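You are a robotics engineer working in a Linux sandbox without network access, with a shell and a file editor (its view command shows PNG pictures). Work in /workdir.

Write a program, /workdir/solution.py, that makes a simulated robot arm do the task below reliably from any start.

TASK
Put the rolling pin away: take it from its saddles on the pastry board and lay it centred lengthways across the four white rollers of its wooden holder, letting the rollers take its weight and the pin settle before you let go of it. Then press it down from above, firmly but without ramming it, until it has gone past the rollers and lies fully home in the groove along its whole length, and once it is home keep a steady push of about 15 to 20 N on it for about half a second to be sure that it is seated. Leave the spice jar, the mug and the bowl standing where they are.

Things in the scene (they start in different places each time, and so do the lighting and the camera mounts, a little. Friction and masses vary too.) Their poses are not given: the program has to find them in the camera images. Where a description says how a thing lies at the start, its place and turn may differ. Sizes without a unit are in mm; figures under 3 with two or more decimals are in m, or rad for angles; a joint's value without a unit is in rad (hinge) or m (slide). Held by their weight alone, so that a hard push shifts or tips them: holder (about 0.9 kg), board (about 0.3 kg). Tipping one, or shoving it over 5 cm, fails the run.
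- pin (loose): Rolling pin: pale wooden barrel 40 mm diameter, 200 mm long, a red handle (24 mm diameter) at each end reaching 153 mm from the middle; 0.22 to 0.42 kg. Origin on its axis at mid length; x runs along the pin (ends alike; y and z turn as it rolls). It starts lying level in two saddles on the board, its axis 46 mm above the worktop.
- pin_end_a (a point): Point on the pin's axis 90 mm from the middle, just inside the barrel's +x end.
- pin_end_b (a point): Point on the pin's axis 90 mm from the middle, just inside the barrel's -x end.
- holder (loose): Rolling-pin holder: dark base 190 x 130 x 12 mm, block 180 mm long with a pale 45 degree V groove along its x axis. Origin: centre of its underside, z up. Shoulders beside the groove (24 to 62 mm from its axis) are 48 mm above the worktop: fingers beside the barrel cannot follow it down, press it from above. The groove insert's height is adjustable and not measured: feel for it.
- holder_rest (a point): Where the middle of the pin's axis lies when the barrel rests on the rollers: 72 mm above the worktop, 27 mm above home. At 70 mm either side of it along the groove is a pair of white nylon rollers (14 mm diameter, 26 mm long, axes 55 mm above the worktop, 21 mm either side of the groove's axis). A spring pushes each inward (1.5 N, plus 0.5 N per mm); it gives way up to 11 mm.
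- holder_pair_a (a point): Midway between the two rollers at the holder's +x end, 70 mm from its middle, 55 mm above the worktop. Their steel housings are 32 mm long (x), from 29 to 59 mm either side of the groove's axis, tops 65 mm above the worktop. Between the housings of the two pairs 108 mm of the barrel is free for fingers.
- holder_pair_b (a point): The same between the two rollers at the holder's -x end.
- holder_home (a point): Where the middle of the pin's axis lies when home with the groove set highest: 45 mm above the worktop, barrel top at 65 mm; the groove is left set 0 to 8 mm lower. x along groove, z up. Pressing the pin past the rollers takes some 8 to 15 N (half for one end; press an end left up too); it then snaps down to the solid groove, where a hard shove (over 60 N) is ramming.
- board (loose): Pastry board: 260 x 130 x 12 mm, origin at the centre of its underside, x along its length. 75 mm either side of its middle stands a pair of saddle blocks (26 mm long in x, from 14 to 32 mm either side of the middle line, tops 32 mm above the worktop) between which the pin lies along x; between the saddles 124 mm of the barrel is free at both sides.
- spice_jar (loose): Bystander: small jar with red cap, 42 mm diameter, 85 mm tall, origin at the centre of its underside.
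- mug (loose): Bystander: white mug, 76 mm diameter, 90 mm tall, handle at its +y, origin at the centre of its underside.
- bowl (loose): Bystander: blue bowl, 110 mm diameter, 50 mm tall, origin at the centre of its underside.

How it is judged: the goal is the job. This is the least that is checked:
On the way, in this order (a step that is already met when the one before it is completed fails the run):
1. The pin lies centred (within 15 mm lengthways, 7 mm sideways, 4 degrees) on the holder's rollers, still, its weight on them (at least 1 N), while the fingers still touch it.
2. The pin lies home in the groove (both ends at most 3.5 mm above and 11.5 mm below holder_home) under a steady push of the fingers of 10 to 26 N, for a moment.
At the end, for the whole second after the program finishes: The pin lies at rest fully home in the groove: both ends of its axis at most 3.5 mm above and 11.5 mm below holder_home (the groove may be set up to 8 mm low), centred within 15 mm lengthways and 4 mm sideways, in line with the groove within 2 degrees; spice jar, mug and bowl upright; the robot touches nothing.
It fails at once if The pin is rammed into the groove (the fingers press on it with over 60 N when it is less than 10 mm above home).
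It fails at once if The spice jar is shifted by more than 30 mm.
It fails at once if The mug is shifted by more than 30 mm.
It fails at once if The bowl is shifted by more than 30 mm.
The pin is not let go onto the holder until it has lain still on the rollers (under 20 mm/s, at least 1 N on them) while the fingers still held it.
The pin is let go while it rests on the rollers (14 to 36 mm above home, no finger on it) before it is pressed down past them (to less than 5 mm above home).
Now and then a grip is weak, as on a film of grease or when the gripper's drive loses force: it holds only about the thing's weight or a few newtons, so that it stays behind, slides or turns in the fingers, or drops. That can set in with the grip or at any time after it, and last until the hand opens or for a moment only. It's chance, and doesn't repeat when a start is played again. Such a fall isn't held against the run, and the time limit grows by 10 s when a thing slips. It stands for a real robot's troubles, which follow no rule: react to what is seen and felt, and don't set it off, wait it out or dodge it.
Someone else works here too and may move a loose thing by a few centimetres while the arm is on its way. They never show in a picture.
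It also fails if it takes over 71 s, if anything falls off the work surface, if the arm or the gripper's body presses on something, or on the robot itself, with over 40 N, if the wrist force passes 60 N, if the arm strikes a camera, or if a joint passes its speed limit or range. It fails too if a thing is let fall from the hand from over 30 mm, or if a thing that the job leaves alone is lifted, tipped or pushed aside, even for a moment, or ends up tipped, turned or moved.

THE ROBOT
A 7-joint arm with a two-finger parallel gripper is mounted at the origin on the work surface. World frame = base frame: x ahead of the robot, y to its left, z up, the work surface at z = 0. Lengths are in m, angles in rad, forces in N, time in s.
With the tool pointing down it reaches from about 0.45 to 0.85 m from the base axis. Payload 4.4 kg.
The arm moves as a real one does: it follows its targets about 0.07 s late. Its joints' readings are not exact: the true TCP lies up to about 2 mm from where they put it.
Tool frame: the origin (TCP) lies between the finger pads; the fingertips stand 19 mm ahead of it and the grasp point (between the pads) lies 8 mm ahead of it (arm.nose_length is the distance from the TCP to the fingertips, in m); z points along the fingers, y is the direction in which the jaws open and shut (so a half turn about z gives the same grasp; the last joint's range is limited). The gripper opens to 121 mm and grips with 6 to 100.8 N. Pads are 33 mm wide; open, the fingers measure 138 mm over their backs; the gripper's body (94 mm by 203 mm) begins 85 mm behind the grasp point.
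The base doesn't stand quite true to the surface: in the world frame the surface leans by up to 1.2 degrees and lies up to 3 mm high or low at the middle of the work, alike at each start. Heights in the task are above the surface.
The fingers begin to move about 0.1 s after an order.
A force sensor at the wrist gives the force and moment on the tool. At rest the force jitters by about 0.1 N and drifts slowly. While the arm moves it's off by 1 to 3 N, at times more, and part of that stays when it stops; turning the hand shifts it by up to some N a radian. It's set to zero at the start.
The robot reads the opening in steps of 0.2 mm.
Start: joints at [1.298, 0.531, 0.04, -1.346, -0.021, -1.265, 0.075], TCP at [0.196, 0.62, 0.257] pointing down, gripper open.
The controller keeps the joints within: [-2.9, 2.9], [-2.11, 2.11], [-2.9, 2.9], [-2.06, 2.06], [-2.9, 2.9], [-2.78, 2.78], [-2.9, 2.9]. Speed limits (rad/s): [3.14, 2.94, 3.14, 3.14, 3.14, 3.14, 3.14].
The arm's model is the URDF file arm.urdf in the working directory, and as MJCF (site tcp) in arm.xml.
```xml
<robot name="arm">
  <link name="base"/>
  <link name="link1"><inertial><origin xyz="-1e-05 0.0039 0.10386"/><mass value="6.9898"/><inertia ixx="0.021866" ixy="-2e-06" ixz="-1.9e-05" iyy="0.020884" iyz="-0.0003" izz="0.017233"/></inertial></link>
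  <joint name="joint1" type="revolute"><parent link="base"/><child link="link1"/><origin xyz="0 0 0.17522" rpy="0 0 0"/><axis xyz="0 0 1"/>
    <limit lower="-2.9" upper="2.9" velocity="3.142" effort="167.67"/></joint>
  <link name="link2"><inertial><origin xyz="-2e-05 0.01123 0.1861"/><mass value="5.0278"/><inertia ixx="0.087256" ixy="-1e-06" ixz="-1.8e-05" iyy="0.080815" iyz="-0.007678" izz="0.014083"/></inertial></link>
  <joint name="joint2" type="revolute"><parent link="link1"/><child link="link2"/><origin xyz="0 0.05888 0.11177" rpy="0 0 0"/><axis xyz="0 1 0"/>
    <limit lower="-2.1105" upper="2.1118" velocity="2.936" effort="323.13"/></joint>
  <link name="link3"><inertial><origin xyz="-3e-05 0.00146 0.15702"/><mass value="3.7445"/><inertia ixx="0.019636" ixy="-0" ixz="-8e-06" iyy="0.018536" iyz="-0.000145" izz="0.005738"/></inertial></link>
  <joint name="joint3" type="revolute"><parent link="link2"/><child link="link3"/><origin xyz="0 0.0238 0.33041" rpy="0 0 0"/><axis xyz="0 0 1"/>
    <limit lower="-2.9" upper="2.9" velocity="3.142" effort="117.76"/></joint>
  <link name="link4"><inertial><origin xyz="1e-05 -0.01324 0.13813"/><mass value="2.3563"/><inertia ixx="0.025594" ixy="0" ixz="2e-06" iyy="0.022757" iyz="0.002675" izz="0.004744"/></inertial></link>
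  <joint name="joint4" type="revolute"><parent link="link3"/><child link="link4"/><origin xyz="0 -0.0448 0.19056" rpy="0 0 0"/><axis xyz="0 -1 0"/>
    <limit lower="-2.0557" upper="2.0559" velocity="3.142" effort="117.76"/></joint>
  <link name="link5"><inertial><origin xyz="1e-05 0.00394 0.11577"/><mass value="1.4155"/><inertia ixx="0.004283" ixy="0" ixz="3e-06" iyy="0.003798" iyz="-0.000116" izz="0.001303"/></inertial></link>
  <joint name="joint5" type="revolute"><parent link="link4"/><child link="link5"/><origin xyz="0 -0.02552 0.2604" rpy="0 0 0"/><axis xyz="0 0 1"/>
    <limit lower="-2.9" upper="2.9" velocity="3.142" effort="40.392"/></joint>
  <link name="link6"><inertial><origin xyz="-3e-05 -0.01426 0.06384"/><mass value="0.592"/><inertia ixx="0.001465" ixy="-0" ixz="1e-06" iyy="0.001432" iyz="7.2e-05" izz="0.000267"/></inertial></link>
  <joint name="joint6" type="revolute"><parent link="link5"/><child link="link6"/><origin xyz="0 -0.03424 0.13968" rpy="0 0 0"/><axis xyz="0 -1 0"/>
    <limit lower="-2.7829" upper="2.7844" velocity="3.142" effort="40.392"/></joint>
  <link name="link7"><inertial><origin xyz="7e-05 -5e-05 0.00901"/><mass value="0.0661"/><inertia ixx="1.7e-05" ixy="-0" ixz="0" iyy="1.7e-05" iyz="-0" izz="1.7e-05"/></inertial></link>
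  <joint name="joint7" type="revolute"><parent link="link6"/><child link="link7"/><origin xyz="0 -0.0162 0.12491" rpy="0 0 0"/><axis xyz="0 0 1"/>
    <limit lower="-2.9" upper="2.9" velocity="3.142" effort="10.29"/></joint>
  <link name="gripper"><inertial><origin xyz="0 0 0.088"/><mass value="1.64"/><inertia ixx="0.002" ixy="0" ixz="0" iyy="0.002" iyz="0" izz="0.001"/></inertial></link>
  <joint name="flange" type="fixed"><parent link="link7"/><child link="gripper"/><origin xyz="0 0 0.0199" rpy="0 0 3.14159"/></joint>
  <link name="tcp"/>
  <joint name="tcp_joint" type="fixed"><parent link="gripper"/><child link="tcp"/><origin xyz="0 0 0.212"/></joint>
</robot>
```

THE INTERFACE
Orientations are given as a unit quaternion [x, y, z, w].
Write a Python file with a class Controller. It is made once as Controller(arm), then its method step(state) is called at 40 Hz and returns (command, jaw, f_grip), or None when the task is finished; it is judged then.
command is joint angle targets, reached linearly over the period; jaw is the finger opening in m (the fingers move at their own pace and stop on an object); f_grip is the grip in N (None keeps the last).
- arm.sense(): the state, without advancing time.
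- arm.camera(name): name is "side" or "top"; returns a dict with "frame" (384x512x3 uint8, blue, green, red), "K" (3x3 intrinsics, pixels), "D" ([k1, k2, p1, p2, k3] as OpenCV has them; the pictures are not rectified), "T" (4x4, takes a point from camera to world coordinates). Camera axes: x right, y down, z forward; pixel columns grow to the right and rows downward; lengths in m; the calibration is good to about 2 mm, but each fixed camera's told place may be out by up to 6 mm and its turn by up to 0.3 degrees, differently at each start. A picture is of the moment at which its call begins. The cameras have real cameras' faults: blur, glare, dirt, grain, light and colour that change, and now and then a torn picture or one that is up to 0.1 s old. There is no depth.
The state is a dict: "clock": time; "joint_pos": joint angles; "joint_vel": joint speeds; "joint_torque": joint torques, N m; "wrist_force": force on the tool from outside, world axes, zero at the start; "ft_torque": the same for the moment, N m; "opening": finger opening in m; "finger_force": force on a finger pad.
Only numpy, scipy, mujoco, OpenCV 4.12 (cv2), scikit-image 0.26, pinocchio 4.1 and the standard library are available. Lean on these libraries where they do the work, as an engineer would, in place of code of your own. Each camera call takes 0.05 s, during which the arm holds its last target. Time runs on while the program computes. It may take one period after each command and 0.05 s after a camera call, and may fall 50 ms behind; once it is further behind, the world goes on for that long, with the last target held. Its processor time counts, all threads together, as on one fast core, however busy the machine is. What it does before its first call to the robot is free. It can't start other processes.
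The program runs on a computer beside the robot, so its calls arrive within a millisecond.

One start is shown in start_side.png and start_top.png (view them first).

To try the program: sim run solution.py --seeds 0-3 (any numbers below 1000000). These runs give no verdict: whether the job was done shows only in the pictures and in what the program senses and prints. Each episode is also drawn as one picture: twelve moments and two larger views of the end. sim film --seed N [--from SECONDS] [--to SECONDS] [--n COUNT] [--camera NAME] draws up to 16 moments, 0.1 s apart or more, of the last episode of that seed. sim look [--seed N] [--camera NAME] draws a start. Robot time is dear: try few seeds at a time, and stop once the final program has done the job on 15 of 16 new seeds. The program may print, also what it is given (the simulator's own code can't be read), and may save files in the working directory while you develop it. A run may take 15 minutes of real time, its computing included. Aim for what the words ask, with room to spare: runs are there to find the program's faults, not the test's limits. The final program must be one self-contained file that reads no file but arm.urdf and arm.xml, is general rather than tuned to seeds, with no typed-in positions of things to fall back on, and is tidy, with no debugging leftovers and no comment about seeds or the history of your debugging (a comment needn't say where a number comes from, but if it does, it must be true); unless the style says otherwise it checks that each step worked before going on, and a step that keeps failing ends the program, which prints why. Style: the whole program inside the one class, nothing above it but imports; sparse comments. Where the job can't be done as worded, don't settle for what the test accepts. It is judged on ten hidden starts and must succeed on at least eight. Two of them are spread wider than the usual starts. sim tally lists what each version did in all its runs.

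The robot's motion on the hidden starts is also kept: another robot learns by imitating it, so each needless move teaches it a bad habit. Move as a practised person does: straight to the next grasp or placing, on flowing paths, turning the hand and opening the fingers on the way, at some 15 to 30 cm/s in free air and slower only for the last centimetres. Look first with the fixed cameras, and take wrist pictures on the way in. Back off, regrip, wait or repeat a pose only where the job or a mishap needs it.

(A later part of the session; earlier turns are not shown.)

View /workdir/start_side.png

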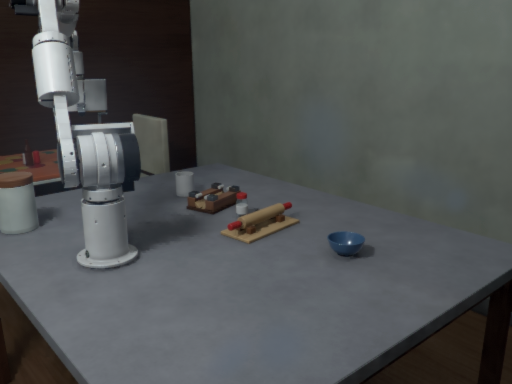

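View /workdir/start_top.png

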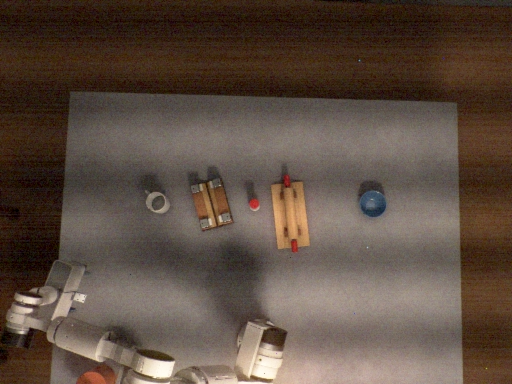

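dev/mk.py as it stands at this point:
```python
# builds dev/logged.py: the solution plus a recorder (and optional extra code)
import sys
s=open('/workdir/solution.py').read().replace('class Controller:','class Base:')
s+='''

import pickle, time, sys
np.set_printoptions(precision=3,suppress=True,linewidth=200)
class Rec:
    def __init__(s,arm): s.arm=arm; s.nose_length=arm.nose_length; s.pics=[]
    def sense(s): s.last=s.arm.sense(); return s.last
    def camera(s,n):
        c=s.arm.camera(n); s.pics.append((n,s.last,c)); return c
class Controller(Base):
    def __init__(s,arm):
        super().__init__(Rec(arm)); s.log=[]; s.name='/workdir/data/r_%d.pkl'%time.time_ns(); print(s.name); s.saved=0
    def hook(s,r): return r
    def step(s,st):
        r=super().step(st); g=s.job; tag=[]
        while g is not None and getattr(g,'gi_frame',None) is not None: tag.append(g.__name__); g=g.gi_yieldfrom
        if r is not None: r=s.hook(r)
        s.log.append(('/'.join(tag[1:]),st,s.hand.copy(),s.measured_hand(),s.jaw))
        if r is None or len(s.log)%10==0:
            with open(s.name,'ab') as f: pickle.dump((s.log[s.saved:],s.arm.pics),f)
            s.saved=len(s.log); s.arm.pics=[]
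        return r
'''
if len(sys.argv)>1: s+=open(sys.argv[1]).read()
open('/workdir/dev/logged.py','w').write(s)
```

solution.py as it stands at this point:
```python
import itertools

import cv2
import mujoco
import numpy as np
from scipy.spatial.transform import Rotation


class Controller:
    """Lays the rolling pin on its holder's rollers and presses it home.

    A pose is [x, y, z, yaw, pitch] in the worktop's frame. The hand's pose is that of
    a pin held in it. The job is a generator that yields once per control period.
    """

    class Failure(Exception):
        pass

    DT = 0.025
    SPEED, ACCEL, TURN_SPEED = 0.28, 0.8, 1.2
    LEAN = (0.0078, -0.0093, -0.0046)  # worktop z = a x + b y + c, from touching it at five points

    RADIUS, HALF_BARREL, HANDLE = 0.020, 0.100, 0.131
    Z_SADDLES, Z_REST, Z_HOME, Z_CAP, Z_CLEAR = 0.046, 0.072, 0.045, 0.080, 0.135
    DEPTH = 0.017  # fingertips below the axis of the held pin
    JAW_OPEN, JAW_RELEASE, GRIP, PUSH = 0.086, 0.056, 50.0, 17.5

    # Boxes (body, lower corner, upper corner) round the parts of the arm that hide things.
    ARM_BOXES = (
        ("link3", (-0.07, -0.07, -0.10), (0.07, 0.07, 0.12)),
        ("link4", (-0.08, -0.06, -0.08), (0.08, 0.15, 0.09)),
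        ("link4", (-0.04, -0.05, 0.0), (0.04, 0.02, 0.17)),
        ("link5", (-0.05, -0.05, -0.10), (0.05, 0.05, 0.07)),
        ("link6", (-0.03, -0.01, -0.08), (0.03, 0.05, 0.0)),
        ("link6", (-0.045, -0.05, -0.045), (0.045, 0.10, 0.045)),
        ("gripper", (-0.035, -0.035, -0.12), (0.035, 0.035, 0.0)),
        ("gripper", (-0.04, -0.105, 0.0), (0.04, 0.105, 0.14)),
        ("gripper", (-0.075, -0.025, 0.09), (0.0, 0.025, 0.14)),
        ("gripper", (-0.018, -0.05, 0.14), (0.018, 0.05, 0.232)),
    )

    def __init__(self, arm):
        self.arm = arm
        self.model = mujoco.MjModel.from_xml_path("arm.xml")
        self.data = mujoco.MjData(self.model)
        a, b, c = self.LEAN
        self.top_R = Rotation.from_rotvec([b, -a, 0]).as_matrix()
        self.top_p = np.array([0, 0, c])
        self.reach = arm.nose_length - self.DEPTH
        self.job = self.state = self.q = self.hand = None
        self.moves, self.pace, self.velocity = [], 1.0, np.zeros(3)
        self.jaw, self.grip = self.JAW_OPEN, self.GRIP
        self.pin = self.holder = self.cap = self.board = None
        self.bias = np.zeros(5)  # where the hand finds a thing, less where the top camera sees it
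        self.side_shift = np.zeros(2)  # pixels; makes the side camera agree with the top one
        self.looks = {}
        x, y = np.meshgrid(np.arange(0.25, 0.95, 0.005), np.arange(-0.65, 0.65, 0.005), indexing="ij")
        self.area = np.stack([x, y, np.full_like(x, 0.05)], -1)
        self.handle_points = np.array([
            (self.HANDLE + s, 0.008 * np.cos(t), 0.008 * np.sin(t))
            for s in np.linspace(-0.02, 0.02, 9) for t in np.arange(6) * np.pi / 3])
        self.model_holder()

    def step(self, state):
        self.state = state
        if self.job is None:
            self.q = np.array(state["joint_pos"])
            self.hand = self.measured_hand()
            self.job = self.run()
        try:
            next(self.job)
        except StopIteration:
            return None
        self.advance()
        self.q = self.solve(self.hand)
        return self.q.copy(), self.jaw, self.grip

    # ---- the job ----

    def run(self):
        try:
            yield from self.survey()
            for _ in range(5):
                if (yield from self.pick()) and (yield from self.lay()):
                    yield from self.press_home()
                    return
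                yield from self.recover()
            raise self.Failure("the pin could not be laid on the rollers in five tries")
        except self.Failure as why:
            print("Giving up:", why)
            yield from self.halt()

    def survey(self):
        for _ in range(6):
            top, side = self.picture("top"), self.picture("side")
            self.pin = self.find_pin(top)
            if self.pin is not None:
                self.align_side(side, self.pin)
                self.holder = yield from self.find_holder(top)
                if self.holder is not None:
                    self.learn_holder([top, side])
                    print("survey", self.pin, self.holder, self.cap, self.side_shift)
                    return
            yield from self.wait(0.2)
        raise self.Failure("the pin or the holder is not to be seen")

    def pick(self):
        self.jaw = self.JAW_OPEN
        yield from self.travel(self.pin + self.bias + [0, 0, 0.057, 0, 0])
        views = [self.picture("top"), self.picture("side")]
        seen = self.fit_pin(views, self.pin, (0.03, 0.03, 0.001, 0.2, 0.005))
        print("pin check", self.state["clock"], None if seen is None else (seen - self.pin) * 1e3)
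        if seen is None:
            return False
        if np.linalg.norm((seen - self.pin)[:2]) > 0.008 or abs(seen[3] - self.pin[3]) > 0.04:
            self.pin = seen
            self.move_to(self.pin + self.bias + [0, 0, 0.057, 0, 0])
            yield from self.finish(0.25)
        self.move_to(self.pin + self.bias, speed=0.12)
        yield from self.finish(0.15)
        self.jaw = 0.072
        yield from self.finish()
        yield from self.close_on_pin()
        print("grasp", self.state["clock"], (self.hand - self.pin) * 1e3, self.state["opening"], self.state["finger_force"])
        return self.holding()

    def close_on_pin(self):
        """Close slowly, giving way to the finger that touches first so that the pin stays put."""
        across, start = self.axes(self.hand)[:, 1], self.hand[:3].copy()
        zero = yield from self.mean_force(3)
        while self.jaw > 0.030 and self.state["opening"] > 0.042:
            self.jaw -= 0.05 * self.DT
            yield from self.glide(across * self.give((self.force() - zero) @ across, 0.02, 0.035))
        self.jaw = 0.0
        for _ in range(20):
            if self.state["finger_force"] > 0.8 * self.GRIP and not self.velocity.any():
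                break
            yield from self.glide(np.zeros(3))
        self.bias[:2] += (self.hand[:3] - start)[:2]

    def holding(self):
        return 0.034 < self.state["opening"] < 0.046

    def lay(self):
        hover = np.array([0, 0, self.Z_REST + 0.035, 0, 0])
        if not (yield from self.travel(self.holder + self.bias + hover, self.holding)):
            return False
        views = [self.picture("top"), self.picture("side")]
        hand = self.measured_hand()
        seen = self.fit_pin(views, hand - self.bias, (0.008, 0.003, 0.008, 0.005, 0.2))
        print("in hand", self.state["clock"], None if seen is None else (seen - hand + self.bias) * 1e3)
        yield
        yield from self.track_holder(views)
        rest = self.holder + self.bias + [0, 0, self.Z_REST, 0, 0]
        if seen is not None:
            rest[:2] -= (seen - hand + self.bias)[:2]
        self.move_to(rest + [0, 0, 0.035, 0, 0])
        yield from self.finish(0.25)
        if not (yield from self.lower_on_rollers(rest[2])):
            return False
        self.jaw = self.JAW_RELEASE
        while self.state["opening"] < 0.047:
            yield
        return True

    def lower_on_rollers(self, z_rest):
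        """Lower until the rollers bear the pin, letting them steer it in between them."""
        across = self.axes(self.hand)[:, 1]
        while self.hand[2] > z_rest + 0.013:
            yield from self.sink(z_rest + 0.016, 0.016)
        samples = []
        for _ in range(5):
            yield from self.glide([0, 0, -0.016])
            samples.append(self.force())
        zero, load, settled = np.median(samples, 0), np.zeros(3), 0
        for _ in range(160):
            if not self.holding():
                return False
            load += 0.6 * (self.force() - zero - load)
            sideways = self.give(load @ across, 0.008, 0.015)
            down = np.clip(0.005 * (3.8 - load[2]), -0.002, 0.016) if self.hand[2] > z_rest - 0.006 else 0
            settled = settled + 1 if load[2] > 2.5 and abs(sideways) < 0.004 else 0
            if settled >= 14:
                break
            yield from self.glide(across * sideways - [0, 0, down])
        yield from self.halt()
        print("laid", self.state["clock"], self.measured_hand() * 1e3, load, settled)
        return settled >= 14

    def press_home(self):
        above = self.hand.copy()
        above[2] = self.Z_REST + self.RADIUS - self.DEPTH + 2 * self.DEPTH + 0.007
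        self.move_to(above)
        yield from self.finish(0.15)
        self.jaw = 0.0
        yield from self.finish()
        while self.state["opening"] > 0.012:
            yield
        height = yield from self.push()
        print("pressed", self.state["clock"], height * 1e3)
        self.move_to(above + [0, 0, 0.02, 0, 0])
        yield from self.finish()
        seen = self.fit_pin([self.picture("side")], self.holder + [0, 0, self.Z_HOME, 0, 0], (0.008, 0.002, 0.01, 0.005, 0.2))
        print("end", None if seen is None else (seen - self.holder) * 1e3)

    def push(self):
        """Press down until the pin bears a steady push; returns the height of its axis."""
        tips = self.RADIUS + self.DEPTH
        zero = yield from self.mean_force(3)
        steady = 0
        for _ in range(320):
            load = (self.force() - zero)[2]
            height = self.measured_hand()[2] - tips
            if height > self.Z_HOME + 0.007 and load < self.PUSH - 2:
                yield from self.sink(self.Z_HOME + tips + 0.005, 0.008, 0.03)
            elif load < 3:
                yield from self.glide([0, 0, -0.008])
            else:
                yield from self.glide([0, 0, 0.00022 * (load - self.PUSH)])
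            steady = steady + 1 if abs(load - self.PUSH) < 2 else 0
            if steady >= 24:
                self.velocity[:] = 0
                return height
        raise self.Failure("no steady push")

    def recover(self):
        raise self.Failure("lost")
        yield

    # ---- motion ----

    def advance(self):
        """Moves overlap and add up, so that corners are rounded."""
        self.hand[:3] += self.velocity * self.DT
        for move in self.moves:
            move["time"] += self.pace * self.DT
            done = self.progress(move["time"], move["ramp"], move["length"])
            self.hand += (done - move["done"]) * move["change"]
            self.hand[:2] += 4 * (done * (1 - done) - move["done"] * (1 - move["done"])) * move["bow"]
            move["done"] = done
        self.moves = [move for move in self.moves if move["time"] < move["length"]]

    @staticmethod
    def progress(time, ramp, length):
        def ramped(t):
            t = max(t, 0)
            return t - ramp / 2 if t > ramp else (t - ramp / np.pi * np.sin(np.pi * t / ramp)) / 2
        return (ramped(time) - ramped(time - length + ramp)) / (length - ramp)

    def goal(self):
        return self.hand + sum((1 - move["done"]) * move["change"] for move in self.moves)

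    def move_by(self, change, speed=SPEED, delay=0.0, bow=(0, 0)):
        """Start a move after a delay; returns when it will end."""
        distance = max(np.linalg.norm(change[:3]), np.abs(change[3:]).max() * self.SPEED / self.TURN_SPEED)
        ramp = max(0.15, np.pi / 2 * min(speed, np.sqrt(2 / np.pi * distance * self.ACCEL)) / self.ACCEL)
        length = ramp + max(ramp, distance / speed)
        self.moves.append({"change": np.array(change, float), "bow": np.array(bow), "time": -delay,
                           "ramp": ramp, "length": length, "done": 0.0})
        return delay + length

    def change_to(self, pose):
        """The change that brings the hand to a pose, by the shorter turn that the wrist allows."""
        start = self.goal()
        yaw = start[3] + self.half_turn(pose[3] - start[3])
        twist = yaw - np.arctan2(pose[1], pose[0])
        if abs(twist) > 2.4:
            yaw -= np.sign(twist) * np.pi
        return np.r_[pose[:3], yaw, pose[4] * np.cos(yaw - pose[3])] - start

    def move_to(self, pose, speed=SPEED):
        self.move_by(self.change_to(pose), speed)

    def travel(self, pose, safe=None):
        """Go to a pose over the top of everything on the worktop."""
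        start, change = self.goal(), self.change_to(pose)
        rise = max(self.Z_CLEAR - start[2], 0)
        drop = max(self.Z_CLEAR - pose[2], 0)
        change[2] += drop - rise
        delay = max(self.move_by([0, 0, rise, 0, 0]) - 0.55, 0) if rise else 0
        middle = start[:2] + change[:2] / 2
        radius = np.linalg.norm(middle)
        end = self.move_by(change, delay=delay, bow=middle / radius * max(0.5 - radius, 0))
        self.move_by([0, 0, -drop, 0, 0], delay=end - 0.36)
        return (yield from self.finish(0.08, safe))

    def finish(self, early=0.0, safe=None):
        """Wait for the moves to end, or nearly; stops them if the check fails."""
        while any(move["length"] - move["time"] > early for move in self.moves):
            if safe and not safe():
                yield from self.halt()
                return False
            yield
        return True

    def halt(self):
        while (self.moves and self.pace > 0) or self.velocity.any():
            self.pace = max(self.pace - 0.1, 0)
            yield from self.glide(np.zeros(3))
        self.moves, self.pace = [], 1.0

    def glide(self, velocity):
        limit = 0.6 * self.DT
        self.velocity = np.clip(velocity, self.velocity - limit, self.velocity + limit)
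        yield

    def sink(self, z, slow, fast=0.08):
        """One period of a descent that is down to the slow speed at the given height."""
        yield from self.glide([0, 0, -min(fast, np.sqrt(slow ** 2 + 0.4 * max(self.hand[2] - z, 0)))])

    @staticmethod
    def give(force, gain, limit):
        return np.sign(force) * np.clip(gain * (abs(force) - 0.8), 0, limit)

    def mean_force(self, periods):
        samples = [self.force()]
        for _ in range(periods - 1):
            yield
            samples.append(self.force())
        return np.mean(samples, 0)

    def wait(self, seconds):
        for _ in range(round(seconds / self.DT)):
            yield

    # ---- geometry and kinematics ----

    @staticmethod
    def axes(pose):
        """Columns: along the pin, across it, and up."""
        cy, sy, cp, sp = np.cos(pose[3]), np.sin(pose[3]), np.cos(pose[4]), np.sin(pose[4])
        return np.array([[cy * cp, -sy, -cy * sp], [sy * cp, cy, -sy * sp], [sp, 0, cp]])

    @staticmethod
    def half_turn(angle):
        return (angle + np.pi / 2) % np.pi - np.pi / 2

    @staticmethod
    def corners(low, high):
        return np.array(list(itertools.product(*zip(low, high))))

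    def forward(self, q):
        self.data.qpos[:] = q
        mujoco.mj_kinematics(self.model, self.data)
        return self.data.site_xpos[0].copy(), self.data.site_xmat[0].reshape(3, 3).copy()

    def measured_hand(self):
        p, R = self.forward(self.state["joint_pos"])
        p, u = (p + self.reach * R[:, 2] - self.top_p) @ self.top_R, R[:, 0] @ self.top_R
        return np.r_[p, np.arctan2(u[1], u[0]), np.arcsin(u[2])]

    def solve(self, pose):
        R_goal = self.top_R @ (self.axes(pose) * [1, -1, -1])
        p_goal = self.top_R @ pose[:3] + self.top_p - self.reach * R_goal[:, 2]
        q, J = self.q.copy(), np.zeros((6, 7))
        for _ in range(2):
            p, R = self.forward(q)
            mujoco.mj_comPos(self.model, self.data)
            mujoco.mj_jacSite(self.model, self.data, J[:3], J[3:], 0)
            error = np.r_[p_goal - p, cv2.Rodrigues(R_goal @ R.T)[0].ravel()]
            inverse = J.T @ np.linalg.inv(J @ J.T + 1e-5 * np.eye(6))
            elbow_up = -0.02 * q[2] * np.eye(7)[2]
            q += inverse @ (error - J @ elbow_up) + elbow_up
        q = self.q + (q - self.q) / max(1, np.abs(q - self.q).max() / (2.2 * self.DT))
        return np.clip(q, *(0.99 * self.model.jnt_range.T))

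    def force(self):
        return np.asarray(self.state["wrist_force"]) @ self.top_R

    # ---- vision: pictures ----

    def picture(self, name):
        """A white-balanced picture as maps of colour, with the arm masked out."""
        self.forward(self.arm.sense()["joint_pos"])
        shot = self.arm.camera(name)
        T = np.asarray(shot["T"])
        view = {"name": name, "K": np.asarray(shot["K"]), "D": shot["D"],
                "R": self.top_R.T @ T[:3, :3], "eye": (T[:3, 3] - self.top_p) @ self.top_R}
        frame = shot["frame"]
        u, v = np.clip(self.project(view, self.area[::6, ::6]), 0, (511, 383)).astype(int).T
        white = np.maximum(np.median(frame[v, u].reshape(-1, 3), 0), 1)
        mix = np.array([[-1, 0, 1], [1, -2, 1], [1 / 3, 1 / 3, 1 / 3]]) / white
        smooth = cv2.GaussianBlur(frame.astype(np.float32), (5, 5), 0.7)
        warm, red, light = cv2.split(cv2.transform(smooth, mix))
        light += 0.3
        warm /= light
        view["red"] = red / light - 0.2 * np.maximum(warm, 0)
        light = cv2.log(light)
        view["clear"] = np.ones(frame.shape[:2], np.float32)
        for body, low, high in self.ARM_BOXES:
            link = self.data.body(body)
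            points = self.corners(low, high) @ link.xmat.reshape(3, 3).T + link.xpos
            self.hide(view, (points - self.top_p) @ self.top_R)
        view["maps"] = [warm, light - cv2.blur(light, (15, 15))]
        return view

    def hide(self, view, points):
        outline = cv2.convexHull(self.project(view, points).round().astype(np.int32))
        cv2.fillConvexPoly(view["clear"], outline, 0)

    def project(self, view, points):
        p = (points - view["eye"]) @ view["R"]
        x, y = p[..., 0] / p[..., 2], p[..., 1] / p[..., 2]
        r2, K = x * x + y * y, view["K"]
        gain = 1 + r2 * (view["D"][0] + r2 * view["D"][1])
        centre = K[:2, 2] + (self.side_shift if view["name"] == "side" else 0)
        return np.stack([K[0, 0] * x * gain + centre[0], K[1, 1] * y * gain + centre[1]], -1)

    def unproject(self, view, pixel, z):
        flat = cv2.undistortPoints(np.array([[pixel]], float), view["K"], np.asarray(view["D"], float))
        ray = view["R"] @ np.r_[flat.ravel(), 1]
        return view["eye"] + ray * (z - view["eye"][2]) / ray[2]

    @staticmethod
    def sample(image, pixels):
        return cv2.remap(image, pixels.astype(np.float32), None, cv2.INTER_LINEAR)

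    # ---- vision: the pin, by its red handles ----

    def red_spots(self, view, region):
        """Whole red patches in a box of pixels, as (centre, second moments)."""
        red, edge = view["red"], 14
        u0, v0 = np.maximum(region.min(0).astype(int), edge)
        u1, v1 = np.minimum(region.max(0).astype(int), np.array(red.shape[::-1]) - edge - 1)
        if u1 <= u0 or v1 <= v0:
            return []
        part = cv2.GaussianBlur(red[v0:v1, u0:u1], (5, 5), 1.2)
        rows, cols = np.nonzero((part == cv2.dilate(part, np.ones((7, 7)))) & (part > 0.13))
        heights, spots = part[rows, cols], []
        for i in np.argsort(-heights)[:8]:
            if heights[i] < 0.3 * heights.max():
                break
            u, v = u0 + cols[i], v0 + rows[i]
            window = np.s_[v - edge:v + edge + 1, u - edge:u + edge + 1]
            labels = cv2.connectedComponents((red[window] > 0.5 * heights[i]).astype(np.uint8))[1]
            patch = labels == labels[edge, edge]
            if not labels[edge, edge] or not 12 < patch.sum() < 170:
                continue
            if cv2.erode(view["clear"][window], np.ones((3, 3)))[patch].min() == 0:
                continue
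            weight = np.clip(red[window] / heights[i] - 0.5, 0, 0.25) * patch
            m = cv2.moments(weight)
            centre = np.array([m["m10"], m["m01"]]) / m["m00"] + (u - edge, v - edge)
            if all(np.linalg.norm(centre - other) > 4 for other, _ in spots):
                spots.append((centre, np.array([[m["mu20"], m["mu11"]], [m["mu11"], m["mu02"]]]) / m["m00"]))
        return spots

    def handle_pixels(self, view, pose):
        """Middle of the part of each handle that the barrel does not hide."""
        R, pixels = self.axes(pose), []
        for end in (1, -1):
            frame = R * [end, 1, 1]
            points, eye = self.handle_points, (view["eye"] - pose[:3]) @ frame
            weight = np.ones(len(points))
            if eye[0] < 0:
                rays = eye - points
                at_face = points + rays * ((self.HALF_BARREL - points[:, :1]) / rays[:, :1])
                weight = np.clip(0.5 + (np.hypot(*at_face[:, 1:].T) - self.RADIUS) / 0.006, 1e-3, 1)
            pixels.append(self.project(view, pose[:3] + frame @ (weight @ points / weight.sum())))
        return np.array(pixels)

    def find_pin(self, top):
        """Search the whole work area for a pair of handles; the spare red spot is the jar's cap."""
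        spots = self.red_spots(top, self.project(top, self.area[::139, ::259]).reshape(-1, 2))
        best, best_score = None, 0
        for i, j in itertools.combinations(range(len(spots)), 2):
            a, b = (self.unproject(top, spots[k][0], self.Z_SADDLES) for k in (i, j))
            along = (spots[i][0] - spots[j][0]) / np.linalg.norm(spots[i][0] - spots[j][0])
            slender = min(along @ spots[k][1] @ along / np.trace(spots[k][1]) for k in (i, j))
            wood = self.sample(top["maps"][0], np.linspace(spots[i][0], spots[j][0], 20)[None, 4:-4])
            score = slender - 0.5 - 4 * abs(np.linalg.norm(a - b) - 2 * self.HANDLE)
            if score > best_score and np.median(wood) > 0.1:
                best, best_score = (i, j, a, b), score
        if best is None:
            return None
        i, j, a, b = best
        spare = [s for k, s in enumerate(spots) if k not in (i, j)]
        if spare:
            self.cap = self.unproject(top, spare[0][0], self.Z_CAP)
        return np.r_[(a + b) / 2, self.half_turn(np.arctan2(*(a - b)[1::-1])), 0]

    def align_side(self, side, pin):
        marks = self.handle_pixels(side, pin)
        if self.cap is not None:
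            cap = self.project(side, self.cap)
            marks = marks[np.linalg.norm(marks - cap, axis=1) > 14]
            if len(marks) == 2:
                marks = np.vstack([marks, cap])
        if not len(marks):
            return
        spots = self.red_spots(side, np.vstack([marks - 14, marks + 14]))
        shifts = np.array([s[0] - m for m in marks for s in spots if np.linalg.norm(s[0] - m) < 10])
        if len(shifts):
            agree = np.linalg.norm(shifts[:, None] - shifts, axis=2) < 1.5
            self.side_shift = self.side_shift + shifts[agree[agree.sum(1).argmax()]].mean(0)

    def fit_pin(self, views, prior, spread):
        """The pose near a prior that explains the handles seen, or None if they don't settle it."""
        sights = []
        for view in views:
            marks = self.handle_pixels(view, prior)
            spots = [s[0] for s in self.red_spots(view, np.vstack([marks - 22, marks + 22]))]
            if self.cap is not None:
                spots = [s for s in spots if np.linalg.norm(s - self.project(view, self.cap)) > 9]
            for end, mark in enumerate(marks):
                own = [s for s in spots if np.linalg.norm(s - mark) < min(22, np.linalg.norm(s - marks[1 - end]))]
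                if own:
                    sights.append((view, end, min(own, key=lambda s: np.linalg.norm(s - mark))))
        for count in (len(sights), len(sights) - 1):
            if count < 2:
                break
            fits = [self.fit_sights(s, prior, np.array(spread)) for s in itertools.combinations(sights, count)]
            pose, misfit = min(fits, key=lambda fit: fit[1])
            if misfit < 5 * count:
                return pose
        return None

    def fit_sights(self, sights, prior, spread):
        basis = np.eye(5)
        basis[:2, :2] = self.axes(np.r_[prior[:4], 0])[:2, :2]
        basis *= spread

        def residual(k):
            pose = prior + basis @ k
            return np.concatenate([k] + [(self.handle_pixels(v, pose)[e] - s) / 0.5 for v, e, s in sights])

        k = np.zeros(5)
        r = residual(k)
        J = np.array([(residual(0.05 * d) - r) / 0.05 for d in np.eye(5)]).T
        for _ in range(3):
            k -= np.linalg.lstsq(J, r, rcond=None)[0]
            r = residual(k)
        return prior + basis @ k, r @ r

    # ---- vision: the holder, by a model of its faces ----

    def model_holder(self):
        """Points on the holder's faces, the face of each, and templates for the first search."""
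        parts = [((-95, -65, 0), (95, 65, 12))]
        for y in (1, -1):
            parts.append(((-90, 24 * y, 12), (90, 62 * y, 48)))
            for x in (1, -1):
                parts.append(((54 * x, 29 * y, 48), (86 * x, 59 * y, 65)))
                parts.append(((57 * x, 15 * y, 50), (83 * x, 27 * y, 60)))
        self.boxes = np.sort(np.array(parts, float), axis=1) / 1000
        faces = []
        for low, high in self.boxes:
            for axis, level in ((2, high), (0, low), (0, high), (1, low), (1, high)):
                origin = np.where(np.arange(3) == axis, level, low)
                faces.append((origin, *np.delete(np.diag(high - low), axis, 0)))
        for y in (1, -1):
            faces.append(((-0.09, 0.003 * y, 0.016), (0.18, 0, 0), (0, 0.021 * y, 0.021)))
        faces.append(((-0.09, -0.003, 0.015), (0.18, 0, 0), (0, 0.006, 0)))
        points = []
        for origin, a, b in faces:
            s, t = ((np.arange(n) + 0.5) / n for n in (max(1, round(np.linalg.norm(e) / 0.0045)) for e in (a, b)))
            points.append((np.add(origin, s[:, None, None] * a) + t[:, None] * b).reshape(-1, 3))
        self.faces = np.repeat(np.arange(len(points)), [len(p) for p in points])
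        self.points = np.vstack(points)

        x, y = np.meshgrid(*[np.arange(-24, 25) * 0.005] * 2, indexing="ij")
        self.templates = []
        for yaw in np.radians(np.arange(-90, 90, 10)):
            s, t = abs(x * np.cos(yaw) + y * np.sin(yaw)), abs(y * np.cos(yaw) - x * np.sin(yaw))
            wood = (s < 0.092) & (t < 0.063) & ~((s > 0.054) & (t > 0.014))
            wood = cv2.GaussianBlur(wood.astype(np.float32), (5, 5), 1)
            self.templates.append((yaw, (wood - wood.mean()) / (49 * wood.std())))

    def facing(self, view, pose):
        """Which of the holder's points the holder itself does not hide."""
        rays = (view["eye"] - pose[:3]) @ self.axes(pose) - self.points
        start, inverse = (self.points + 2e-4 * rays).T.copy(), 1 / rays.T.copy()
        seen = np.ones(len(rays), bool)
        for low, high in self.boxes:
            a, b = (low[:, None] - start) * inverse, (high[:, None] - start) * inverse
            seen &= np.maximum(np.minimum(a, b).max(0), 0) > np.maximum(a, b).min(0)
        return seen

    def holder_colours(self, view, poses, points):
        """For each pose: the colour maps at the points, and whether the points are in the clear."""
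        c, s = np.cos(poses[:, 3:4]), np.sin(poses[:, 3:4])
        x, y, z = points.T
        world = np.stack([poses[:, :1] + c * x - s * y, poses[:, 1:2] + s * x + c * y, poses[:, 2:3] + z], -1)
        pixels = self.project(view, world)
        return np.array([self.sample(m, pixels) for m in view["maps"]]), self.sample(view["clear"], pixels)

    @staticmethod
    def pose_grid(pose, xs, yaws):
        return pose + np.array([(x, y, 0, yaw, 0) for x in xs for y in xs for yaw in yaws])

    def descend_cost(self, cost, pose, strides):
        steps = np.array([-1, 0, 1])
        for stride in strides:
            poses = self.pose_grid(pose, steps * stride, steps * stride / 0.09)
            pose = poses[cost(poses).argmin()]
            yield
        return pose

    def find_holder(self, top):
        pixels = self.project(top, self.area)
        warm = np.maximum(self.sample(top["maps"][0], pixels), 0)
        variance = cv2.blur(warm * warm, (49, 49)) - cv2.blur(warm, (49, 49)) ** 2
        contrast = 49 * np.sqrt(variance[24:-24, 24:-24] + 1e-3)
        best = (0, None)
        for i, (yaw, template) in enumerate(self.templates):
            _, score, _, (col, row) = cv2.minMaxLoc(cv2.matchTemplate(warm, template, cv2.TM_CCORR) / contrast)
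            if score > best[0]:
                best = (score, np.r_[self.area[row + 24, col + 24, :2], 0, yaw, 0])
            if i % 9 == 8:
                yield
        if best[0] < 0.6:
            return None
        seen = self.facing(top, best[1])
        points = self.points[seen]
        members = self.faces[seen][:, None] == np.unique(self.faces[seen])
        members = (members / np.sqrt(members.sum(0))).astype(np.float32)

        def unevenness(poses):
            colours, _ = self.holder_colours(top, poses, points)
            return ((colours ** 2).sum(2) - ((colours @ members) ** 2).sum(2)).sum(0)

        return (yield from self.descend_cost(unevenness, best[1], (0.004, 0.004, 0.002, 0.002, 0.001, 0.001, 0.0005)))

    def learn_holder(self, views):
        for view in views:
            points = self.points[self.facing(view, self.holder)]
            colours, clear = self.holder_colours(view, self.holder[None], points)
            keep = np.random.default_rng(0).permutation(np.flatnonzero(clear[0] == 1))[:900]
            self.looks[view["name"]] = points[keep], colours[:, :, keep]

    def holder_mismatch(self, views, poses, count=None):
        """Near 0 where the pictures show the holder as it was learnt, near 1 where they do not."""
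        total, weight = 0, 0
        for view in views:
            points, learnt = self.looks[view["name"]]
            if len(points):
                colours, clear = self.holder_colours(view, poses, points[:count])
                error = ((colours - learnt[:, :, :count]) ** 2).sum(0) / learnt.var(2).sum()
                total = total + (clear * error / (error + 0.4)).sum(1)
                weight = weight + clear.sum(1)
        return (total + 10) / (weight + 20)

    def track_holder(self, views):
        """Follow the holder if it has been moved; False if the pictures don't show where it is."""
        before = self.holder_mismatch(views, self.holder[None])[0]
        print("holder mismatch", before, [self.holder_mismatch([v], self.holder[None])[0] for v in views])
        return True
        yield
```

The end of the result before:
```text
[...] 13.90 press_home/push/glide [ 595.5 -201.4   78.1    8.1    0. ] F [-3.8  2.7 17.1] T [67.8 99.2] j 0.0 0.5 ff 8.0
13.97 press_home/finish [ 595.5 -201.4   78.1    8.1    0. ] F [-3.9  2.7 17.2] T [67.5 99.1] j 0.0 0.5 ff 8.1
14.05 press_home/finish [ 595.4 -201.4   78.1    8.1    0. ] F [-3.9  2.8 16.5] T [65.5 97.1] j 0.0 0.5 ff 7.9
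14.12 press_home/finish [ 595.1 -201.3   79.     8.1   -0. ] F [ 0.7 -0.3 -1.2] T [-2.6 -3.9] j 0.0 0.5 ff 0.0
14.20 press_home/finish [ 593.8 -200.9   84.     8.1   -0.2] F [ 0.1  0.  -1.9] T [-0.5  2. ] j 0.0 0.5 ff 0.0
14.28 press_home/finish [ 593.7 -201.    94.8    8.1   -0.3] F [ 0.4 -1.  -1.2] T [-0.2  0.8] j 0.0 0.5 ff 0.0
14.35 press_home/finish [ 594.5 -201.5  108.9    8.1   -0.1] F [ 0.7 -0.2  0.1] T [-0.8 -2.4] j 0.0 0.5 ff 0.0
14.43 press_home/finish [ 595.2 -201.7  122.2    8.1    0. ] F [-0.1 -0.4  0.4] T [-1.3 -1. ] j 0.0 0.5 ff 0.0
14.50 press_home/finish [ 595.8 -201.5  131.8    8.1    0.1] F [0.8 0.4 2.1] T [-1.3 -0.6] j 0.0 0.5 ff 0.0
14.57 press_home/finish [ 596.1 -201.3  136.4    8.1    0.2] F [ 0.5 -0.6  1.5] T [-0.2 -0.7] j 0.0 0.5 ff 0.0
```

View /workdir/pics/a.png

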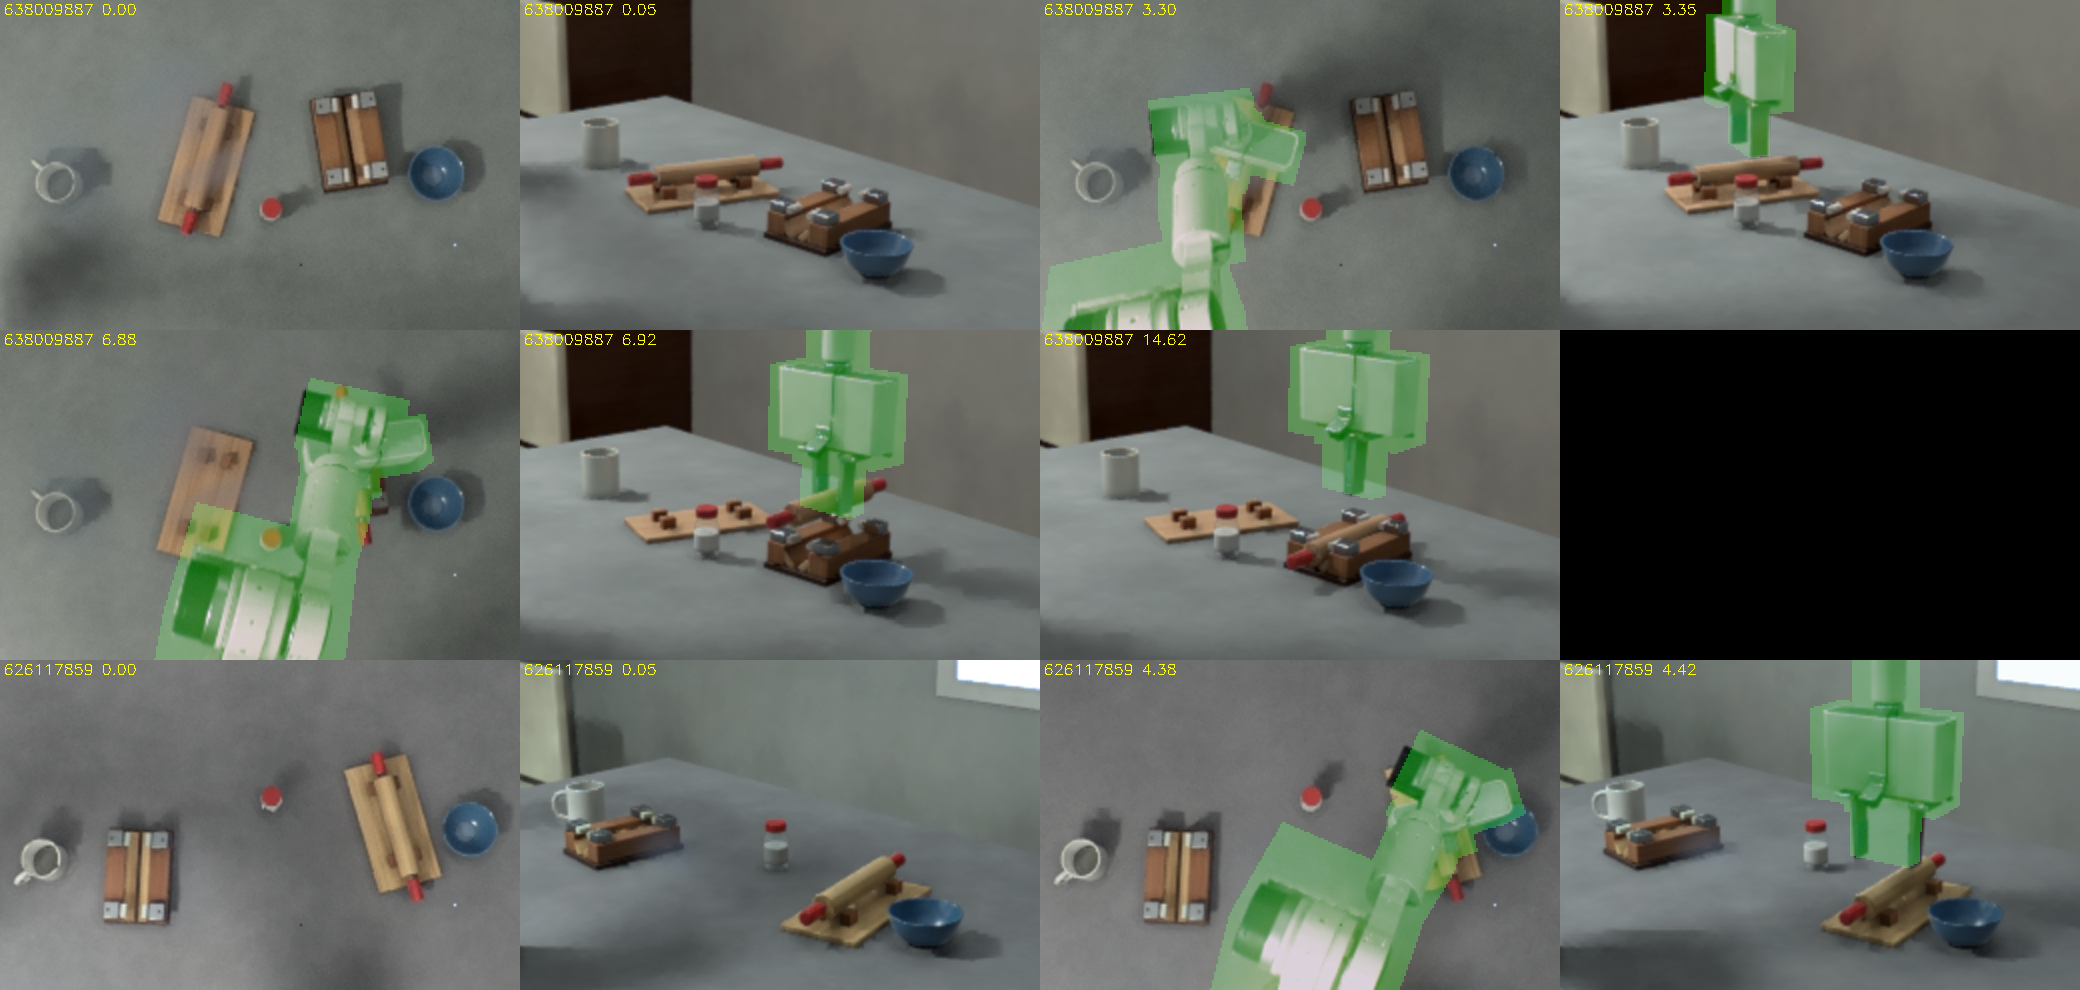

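```bash
cd /workdir; python - <<'E'
s=open('solution.py').read()
a=s.index("    ARM_BOXES = ("); b=s.index("    def __init__")
s=s[:a]+'''    ARM_BOXES = (
        ("link3", (-0.06, -0.06, -0.10), (0.06, 0.06, 0.12)),
        ("link4", (-0.06, -0.05, -0.06), (0.06, 0.14, 0.065)),
        ("link4", (-0.025, -0.045, 0.0), (0.025, 0.0, 0.17)),
        ("link5", (-0.042, -0.042, -0.09), (0.042, 0.042, 0.05)),
        ("link6", (-0.04, -0.04, -0.04), (0.04, 0.105, 0.04)),
        ("gripper", (-0.03, -0.03, -0.12), (0.03, 0.03, 0.0)),
        ("gripper", (-0.035, -0.095, 0.0), (0.035, 0.095, 0.135)),
        ("gripper", (-0.07, -0.02, 0.09), (0.0, 0.02, 0.14)),
    )

'''+s[b:]
s=s.replace('''        self.forward(self.arm.sense()["joint_pos"])
''','''        state = self.arm.sense()
        self.forward(state["joint_pos"])
''')
s=s.replace('''        for body, low, high in self.ARM_BOXES:
''','''        fingers = tuple(("gripper", (-0.017, y - 0.004, 0.135), (0.017, y + 0.004, 0.229))
                        for y in np.array([1, -1]) * (state["opening"] / 2 + 0.004))
        for body, low, high in self.ARM_BOXES + fingers:
''')
s=s.replace('''cv2.erode(view["clear"][window], np.ones((3, 3)))[patch].min() == 0''','''view["clear"][window][patch].mean() < 0.9''')
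s=s.replace('''            if count < 2:
                break
''','''            if count < min(max(len(sights), 1), 2):
                break
''')
s=s.replace('''            if misfit < 5 * count:
                return pose
''','''            if misfit < 5 * count and (count > 1 or np.linalg.norm((pose - prior)[:3]) < 0.006):
                return pose
''')
a=s.index("    def track_holder")
s=s[:a]+'''    def track_holder(self, views):
        """Follow the holder if it has been moved; False if the pictures don't show where it is."""
        def cost(poses):
            return self.holder_mismatch(views, poses, 600)

        pose = yield from self.descend_cost(cost, self.holder, (0.003, 0.002))
        print("holder near", (pose - self.holder) * 1e3, cost(pose[None]), [self.holder_mismatch([v], self.holder[None])[0] for v in views])
        if np.abs(pose - self.holder)[:2].max() < 0.0025 and abs(pose[3] - self.holder[3]) < 0.025 and cost(pose[None])[0] < 0.33:
            return True
        self.velocity[:] = 0
        candidates = [pose]
        for yaw in np.linspace(-0.36, 0.36, 7):
            poses = self.pose_grid(self.holder, np.linspace(-0.064, 0.064, 17), [yaw])
            candidates.append(poses[self.holder_mismatch(views, poses, 250).argmin()])
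            yield
        pose = candidates[cost(np.array(candidates)).argmin()]
        pose = yield from self.descend_cost(cost, pose, (0.004, 0.004, 0.002, 0.002, 0.002, 0.001, 0.001))
        print("holder far", (pose - self.holder) * 1e3, cost(pose[None]))
        if cost(pose[None])[0] > 0.4:
            return False
        self.holder = pose
        return True
'''
s=s.replace('''        yield
        yield from self.track_holder(views)
''','''        for view in views:
            pin = hand - self.bias if seen is None else seen
            self.hide(view, self.corners((-0.153, -0.016, -0.018), (0.153, 0.016, 0.018)) @ self.axes(pin).T + pin[:3])
        yield
        yield from self.track_holder(views)
''')
s=s.replace("0.00022 *","0.00035 *")
s=s.replace('''        if seen is None:
            return False
        if np''','''        yield from self.track_holder(views)
        if seen is None:
            return False
        if np''')
open('solution.py','w').write(s)
E
python dev/mk.py; sim run dev/logged.py --seeds 1-8 | grep -v drawn
```

```text
seed 1: ran (18.32 s)
  peaks (forces smoothed over 0.04 s; joint_speed as a share of its limit): {'wrist_N': 18.18, 'joint_speed': 0.25}
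  printed:
    /workdir/data/r_1799221831337428216.pkl
    survey [ 0.533 -0.275  0.046  0.245  0.   ] [ 0.445  0.241  0.    -0.061  0.   ] [ 0.593 -0.028  0.08 ] [5.722 1.923]
    pin check 4.375 [-0.12   0.036  0.008  2.906  1.234]
    holder near [0. 0. 0. 0. 0.] [0.053] [np.float32(0.070509546), np.float32(0.039407972)]
    grasp 6.1 [ 0.793 -3.17  -0.     0.     0.   ] 0.039446 50.03025412559509
    in hand 8.85 [-13.913   1.921   1.209  -0.143  -3.382]
    holder near [0. 0. 0. 0. 0.] [0.205] [np.float32(0.28071323), np.float32(0.18216662)]
    laid 11.6 [459.054 227.949  71.81  -61.326   0.602] [-0.453 -0.277  7.203] 14
    pressed 16.275 38.410659025542444
    end [ 3.028 -0.274 42.046  0.276  1.417]
seed 2: ran (16.62 s)
  peaks (forces smoothed over 0.04 s; joint_speed as a share of its limit): {'wrist_N': 17.62, 'joint_speed': 0.17}; upsets: ['holder was moved 19 mm at 5.9 s']
  printed:
    /workdir/data/r_1799221831339303198.pkl
    survey [0.483 0.265 0.046 0.087 0.   ] [ 0.581 -0.147  0.    -0.282  0.   ] [0.607 0.03  0.08 ] [-1.971 -1.429]
    pin check 2.625 [-0.204  0.34   0.587  1.173 -0.439]
    holder near [0. 0. 0. 0. 0.] [0.046] [np.float32(0.07865123), np.float32(0.01790216)]
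    grasp 4.35 [-0. -0.  0.  0. -0.] 0.039446 50.02833366394043
    in hand 6.75 [-2.37   1.214  3.99   0.192  8.269]
    holder near [ 5.    -5.     0.    33.333  0.   ] [0.403] [np.float32(0.67032254), np.float32(0.4702552)]
    holder far [17. -9.  0.  0.  0.] [0.223]
    laid 9.425 [ 599.915 -160.324   71.422 -281.817    0.203] [-1.118  0.275  7.759] 14
    pressed 14.55 36.76522265676918
    end [ 2.517 -1.21  39.311 -1.157  7.515]
seed 3: ran (18.7 s)
  peaks (forces smoothed over 0.04 s; joint_speed as a share of its limit): {'wrist_N': 17.5, 'joint_speed': 0.21}; upsets: ['holder was moved 25 mm at 2.3 s']
  printed:
    /workdir/data/r_1799221831320139264.pkl
    survey [ 0.489 -0.298  0.046 -0.001  0.   ] [ 0.632  0.091  0.    -0.219  0.   ] [ 0.629 -0.037  0.08 ] [-0.989  0.466]
    pin check 4.4 [-0.513  0.012  0.003  1.349  0.099]
    holder near [-5.     5.     0.    11.111  0.   ] [0.524] [np.float32(0.692494), np.float32(0.44864306)]
    holder far [-12.  22.   0.   0.   0.] [0.131]
    grasp 6.475 [0.003 2.494 0.    0.    0.   ] 0.039446 50.03134310245514
    in hand 8.9 [ 2.593 -1.927 -6.575 -0.136  2.882]
    holder near [ -2.     -5.      0.    -33.333   0.   ] [0.386] [np.float32(0.61159056), np.float32(0.35304642)]
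    holder far [ -1.     -4.      0.    -22.222   0.   ] [0.385]
    laid 11.925 [ 617.401  118.598   72.473 -241.104    0.202] [-0.472 -0.621  2.776] 14
    pressed 16.65 39.5597960916642
    end [ 1.603 -0.453 44.017  0.046 52.196]
seed 4: ran (16.9 s)
  peaks (forces smoothed over 0.04 s; joint_speed as a share of its limit): {'wrist_N': 17.82, 'joint_speed': 0.16}
  printed:
    /workdir/data/r_1799221831292351504.pkl
    survey [ 0.537  0.29   0.046 -0.09   0.   ] [ 0.604 -0.203  0.    -0.213  0.   ] [0.608 0.036 0.08 ] [-0.111  0.157]
    pin check 2.7 [ 0.262  0.352  0.309 -1.597 -1.15 ]
    holder near [0. 0. 0. 0. 0.] [0.085] [np.float32(0.01546235), np.float32(0.14901009)]
    grasp 4.425 [ 0. -0. -0. -0.  0.] 0.039446 50.002098083496094
    in hand 7.075 [ -0.565  -0.278  -5.268  -0.336 -10.457]
    holder near [-2. -2.  0.  0.  0.] [0.339] [np.float32(0.27038375), np.float32(0.35031718)]
    holder far [-1. -1.  0.  0.  0.] [0.335]
    laid 10.2 [ 603.752 -201.178   71.807 -212.723   -0.005] [-0.373  0.874  5.893] 14
    pressed 14.85 40.117906502909086
    end [ 5.797 -1.481 42.12   0.358 10.845]
seed 5: ran (17.85 s)
  peaks (forces smoothed over 0.04 s; joint_speed as a share of its limit): {'wrist_N': 17.76, 'joint_speed': 0.19}
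  printed:
    /workdir/data/r_1799221843371846594.pkl
    survey [ 0.519 -0.268  0.046 -0.405  0.   ] [ 0.521  0.168  0.    -0.299  0.   ] [0.683 0.003 0.08 ] [-0.006 -1.44 ]
    pin check 4.35 [ 2.421  0.838  0.006  1.606 -0.009]
    holder near [0. 0. 0. 0. 0.] [0.075] [np.float32(0.08981517), np.float32(0.06328675)]
    grasp 6.075 [ 0. -0. -0. -0.  0.] 0.039446 49.98498201370239
    in hand 8.5 [ 0.811  0.31  -3.319 -0.197  0.166]
    holder near [  0.     -2.      0.    -22.222   0.   ] [0.35] [np.float32(0.5670032), np.float32(0.28564343)]
    holder far [ -1.     -2.      0.    -11.111   0.   ] [0.347]
    laid 10.9 [ 519.1    166.325   73.46  -309.879    0.36 ] [0.571 0.495 3.542] 14
    pressed 15.775 37.154122792581695
    end [ 1.071 -0.135 39.491  0.948  6.3  ]
seed 6: ran (16.67 s)
  peaks (forces smoothed over 0.04 s; joint_speed as a share of its limit): {'wrist_N': 18.18, 'joint_speed': 0.17}
  printed:
    /workdir/data/r_1799221844227756266.pkl
    survey [0.51  0.153 0.046 0.221 0.   ] [ 0.587 -0.172  0.    -0.102  0.   ] [0.638 0.039 0.08 ] [-0.168 -1.685]
    pin check 3.0 [ 0.063 -1.07   0.538  1.255 -0.419]
    holder near [0. 0. 0. 0. 0.] [0.039] [np.float32(0.057486273), np.float32(0.025465583)]
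    grasp 4.725 [-0.107  0.476  0.     0.     0.   ] 0.039446 50.0371778011322
    in hand 6.8 [ 1.099 -0.737 -2.078 -0.93   2.635]
    holder near [0. 0. 0. 0. 0.] [0.12] [np.float32(0.27796444), np.float32(0.104160696)]
    laid 9.9 [ 586.219 -168.003   71.653 -101.833   -0.07 ] [0.644 0.584 2.815] 14
    pressed 14.625 39.851566452403034
    end [ 2.955 -1.102 44.274 -3.515 12.04 ]
seed 7: ran (17.2 s)
  peaks (forces smoothed over 0.04 s; joint_speed as a share of its limit): {'wrist_N': 17.95, 'joint_speed': 0.19}
  printed:
    /workdir/data/r_1799221844822482812.pkl
    survey [ 0.545 -0.223  0.046 -0.666  0.   ] [0.498 0.261 0.    0.208 0.   ] [ 0.581 -0.035  0.08 ] [-3.187 -0.317]
    pin check 4.225 [ 2.866  3.157 -0.095  0.31  -0.551]
    holder near [0. 0. 0. 0. 0.] [0.024] [np.float32(0.021847932), np.float32(0.033120617)]
    grasp 5.95 [ 0. -0. -0.  0.  0.] 0.039446 50.035874247550964
    in hand 8.575 [-0.642 -2.275 -4.091 -0.741 -3.674]
    holder near [0. 0. 0. 0. 0.] [0.166] [np.float32(0.20177431), np.float32(0.17566995)]
    laid 10.625 [498.787 263.571  71.395 207.831   0.953] [0.65  0.231 5.537] 14
    pressed 15.15 40.126365007588774
    end [ 3.068  0.451 44.254  0.157 40.35 ]
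seed 8: ran (16.07 s)
  peaks (forces smoothed over 0.04 s; joint_speed as a share of its limit): {'wrist_N': 18.51, 'joint_speed': 0.16}; upsets: ['holder was moved 16 mm at 5.8 s']
  printed:
    /workdir/data/r_1799221845006145813.pkl
    survey [0.515 0.212 0.046 0.363 0.   ] [ 0.643 -0.081  0.    -0.078  0.   ] [0.507 0.01  0.08 ] [0.649 1.686]
    pin check 2.85 [-0.097  0.109  0.48  -2.83   1.148]
    holder near [0. 0. 0. 0. 0.] [0.015] [np.float32(0.017442279), np.float32(0.01861623)]
    grasp 4.575 [-0.067  0.176  0.     0.     0.   ] 0.039446 50.032591223716736
    in hand 6.6 [ 1.984 -1.219 -1.951 -1.905  3.084]
    holder near [  5.      5.      0.    -33.333   0.   ] [0.333] [np.float32(0.6052675), np.float32(0.4139641)]
    holder far [ 9. 13.  0.  0.  0.] [0.226]
    laid 9.6 [650.21  -65.225  71.847 -77.005   0.218] [ 0.521 -0.03   5.599] 14
    pressed 14.025 42.70100403883573
    end [ 1.963 -0.611 45.808 -2.221 13.555]
8 run
```

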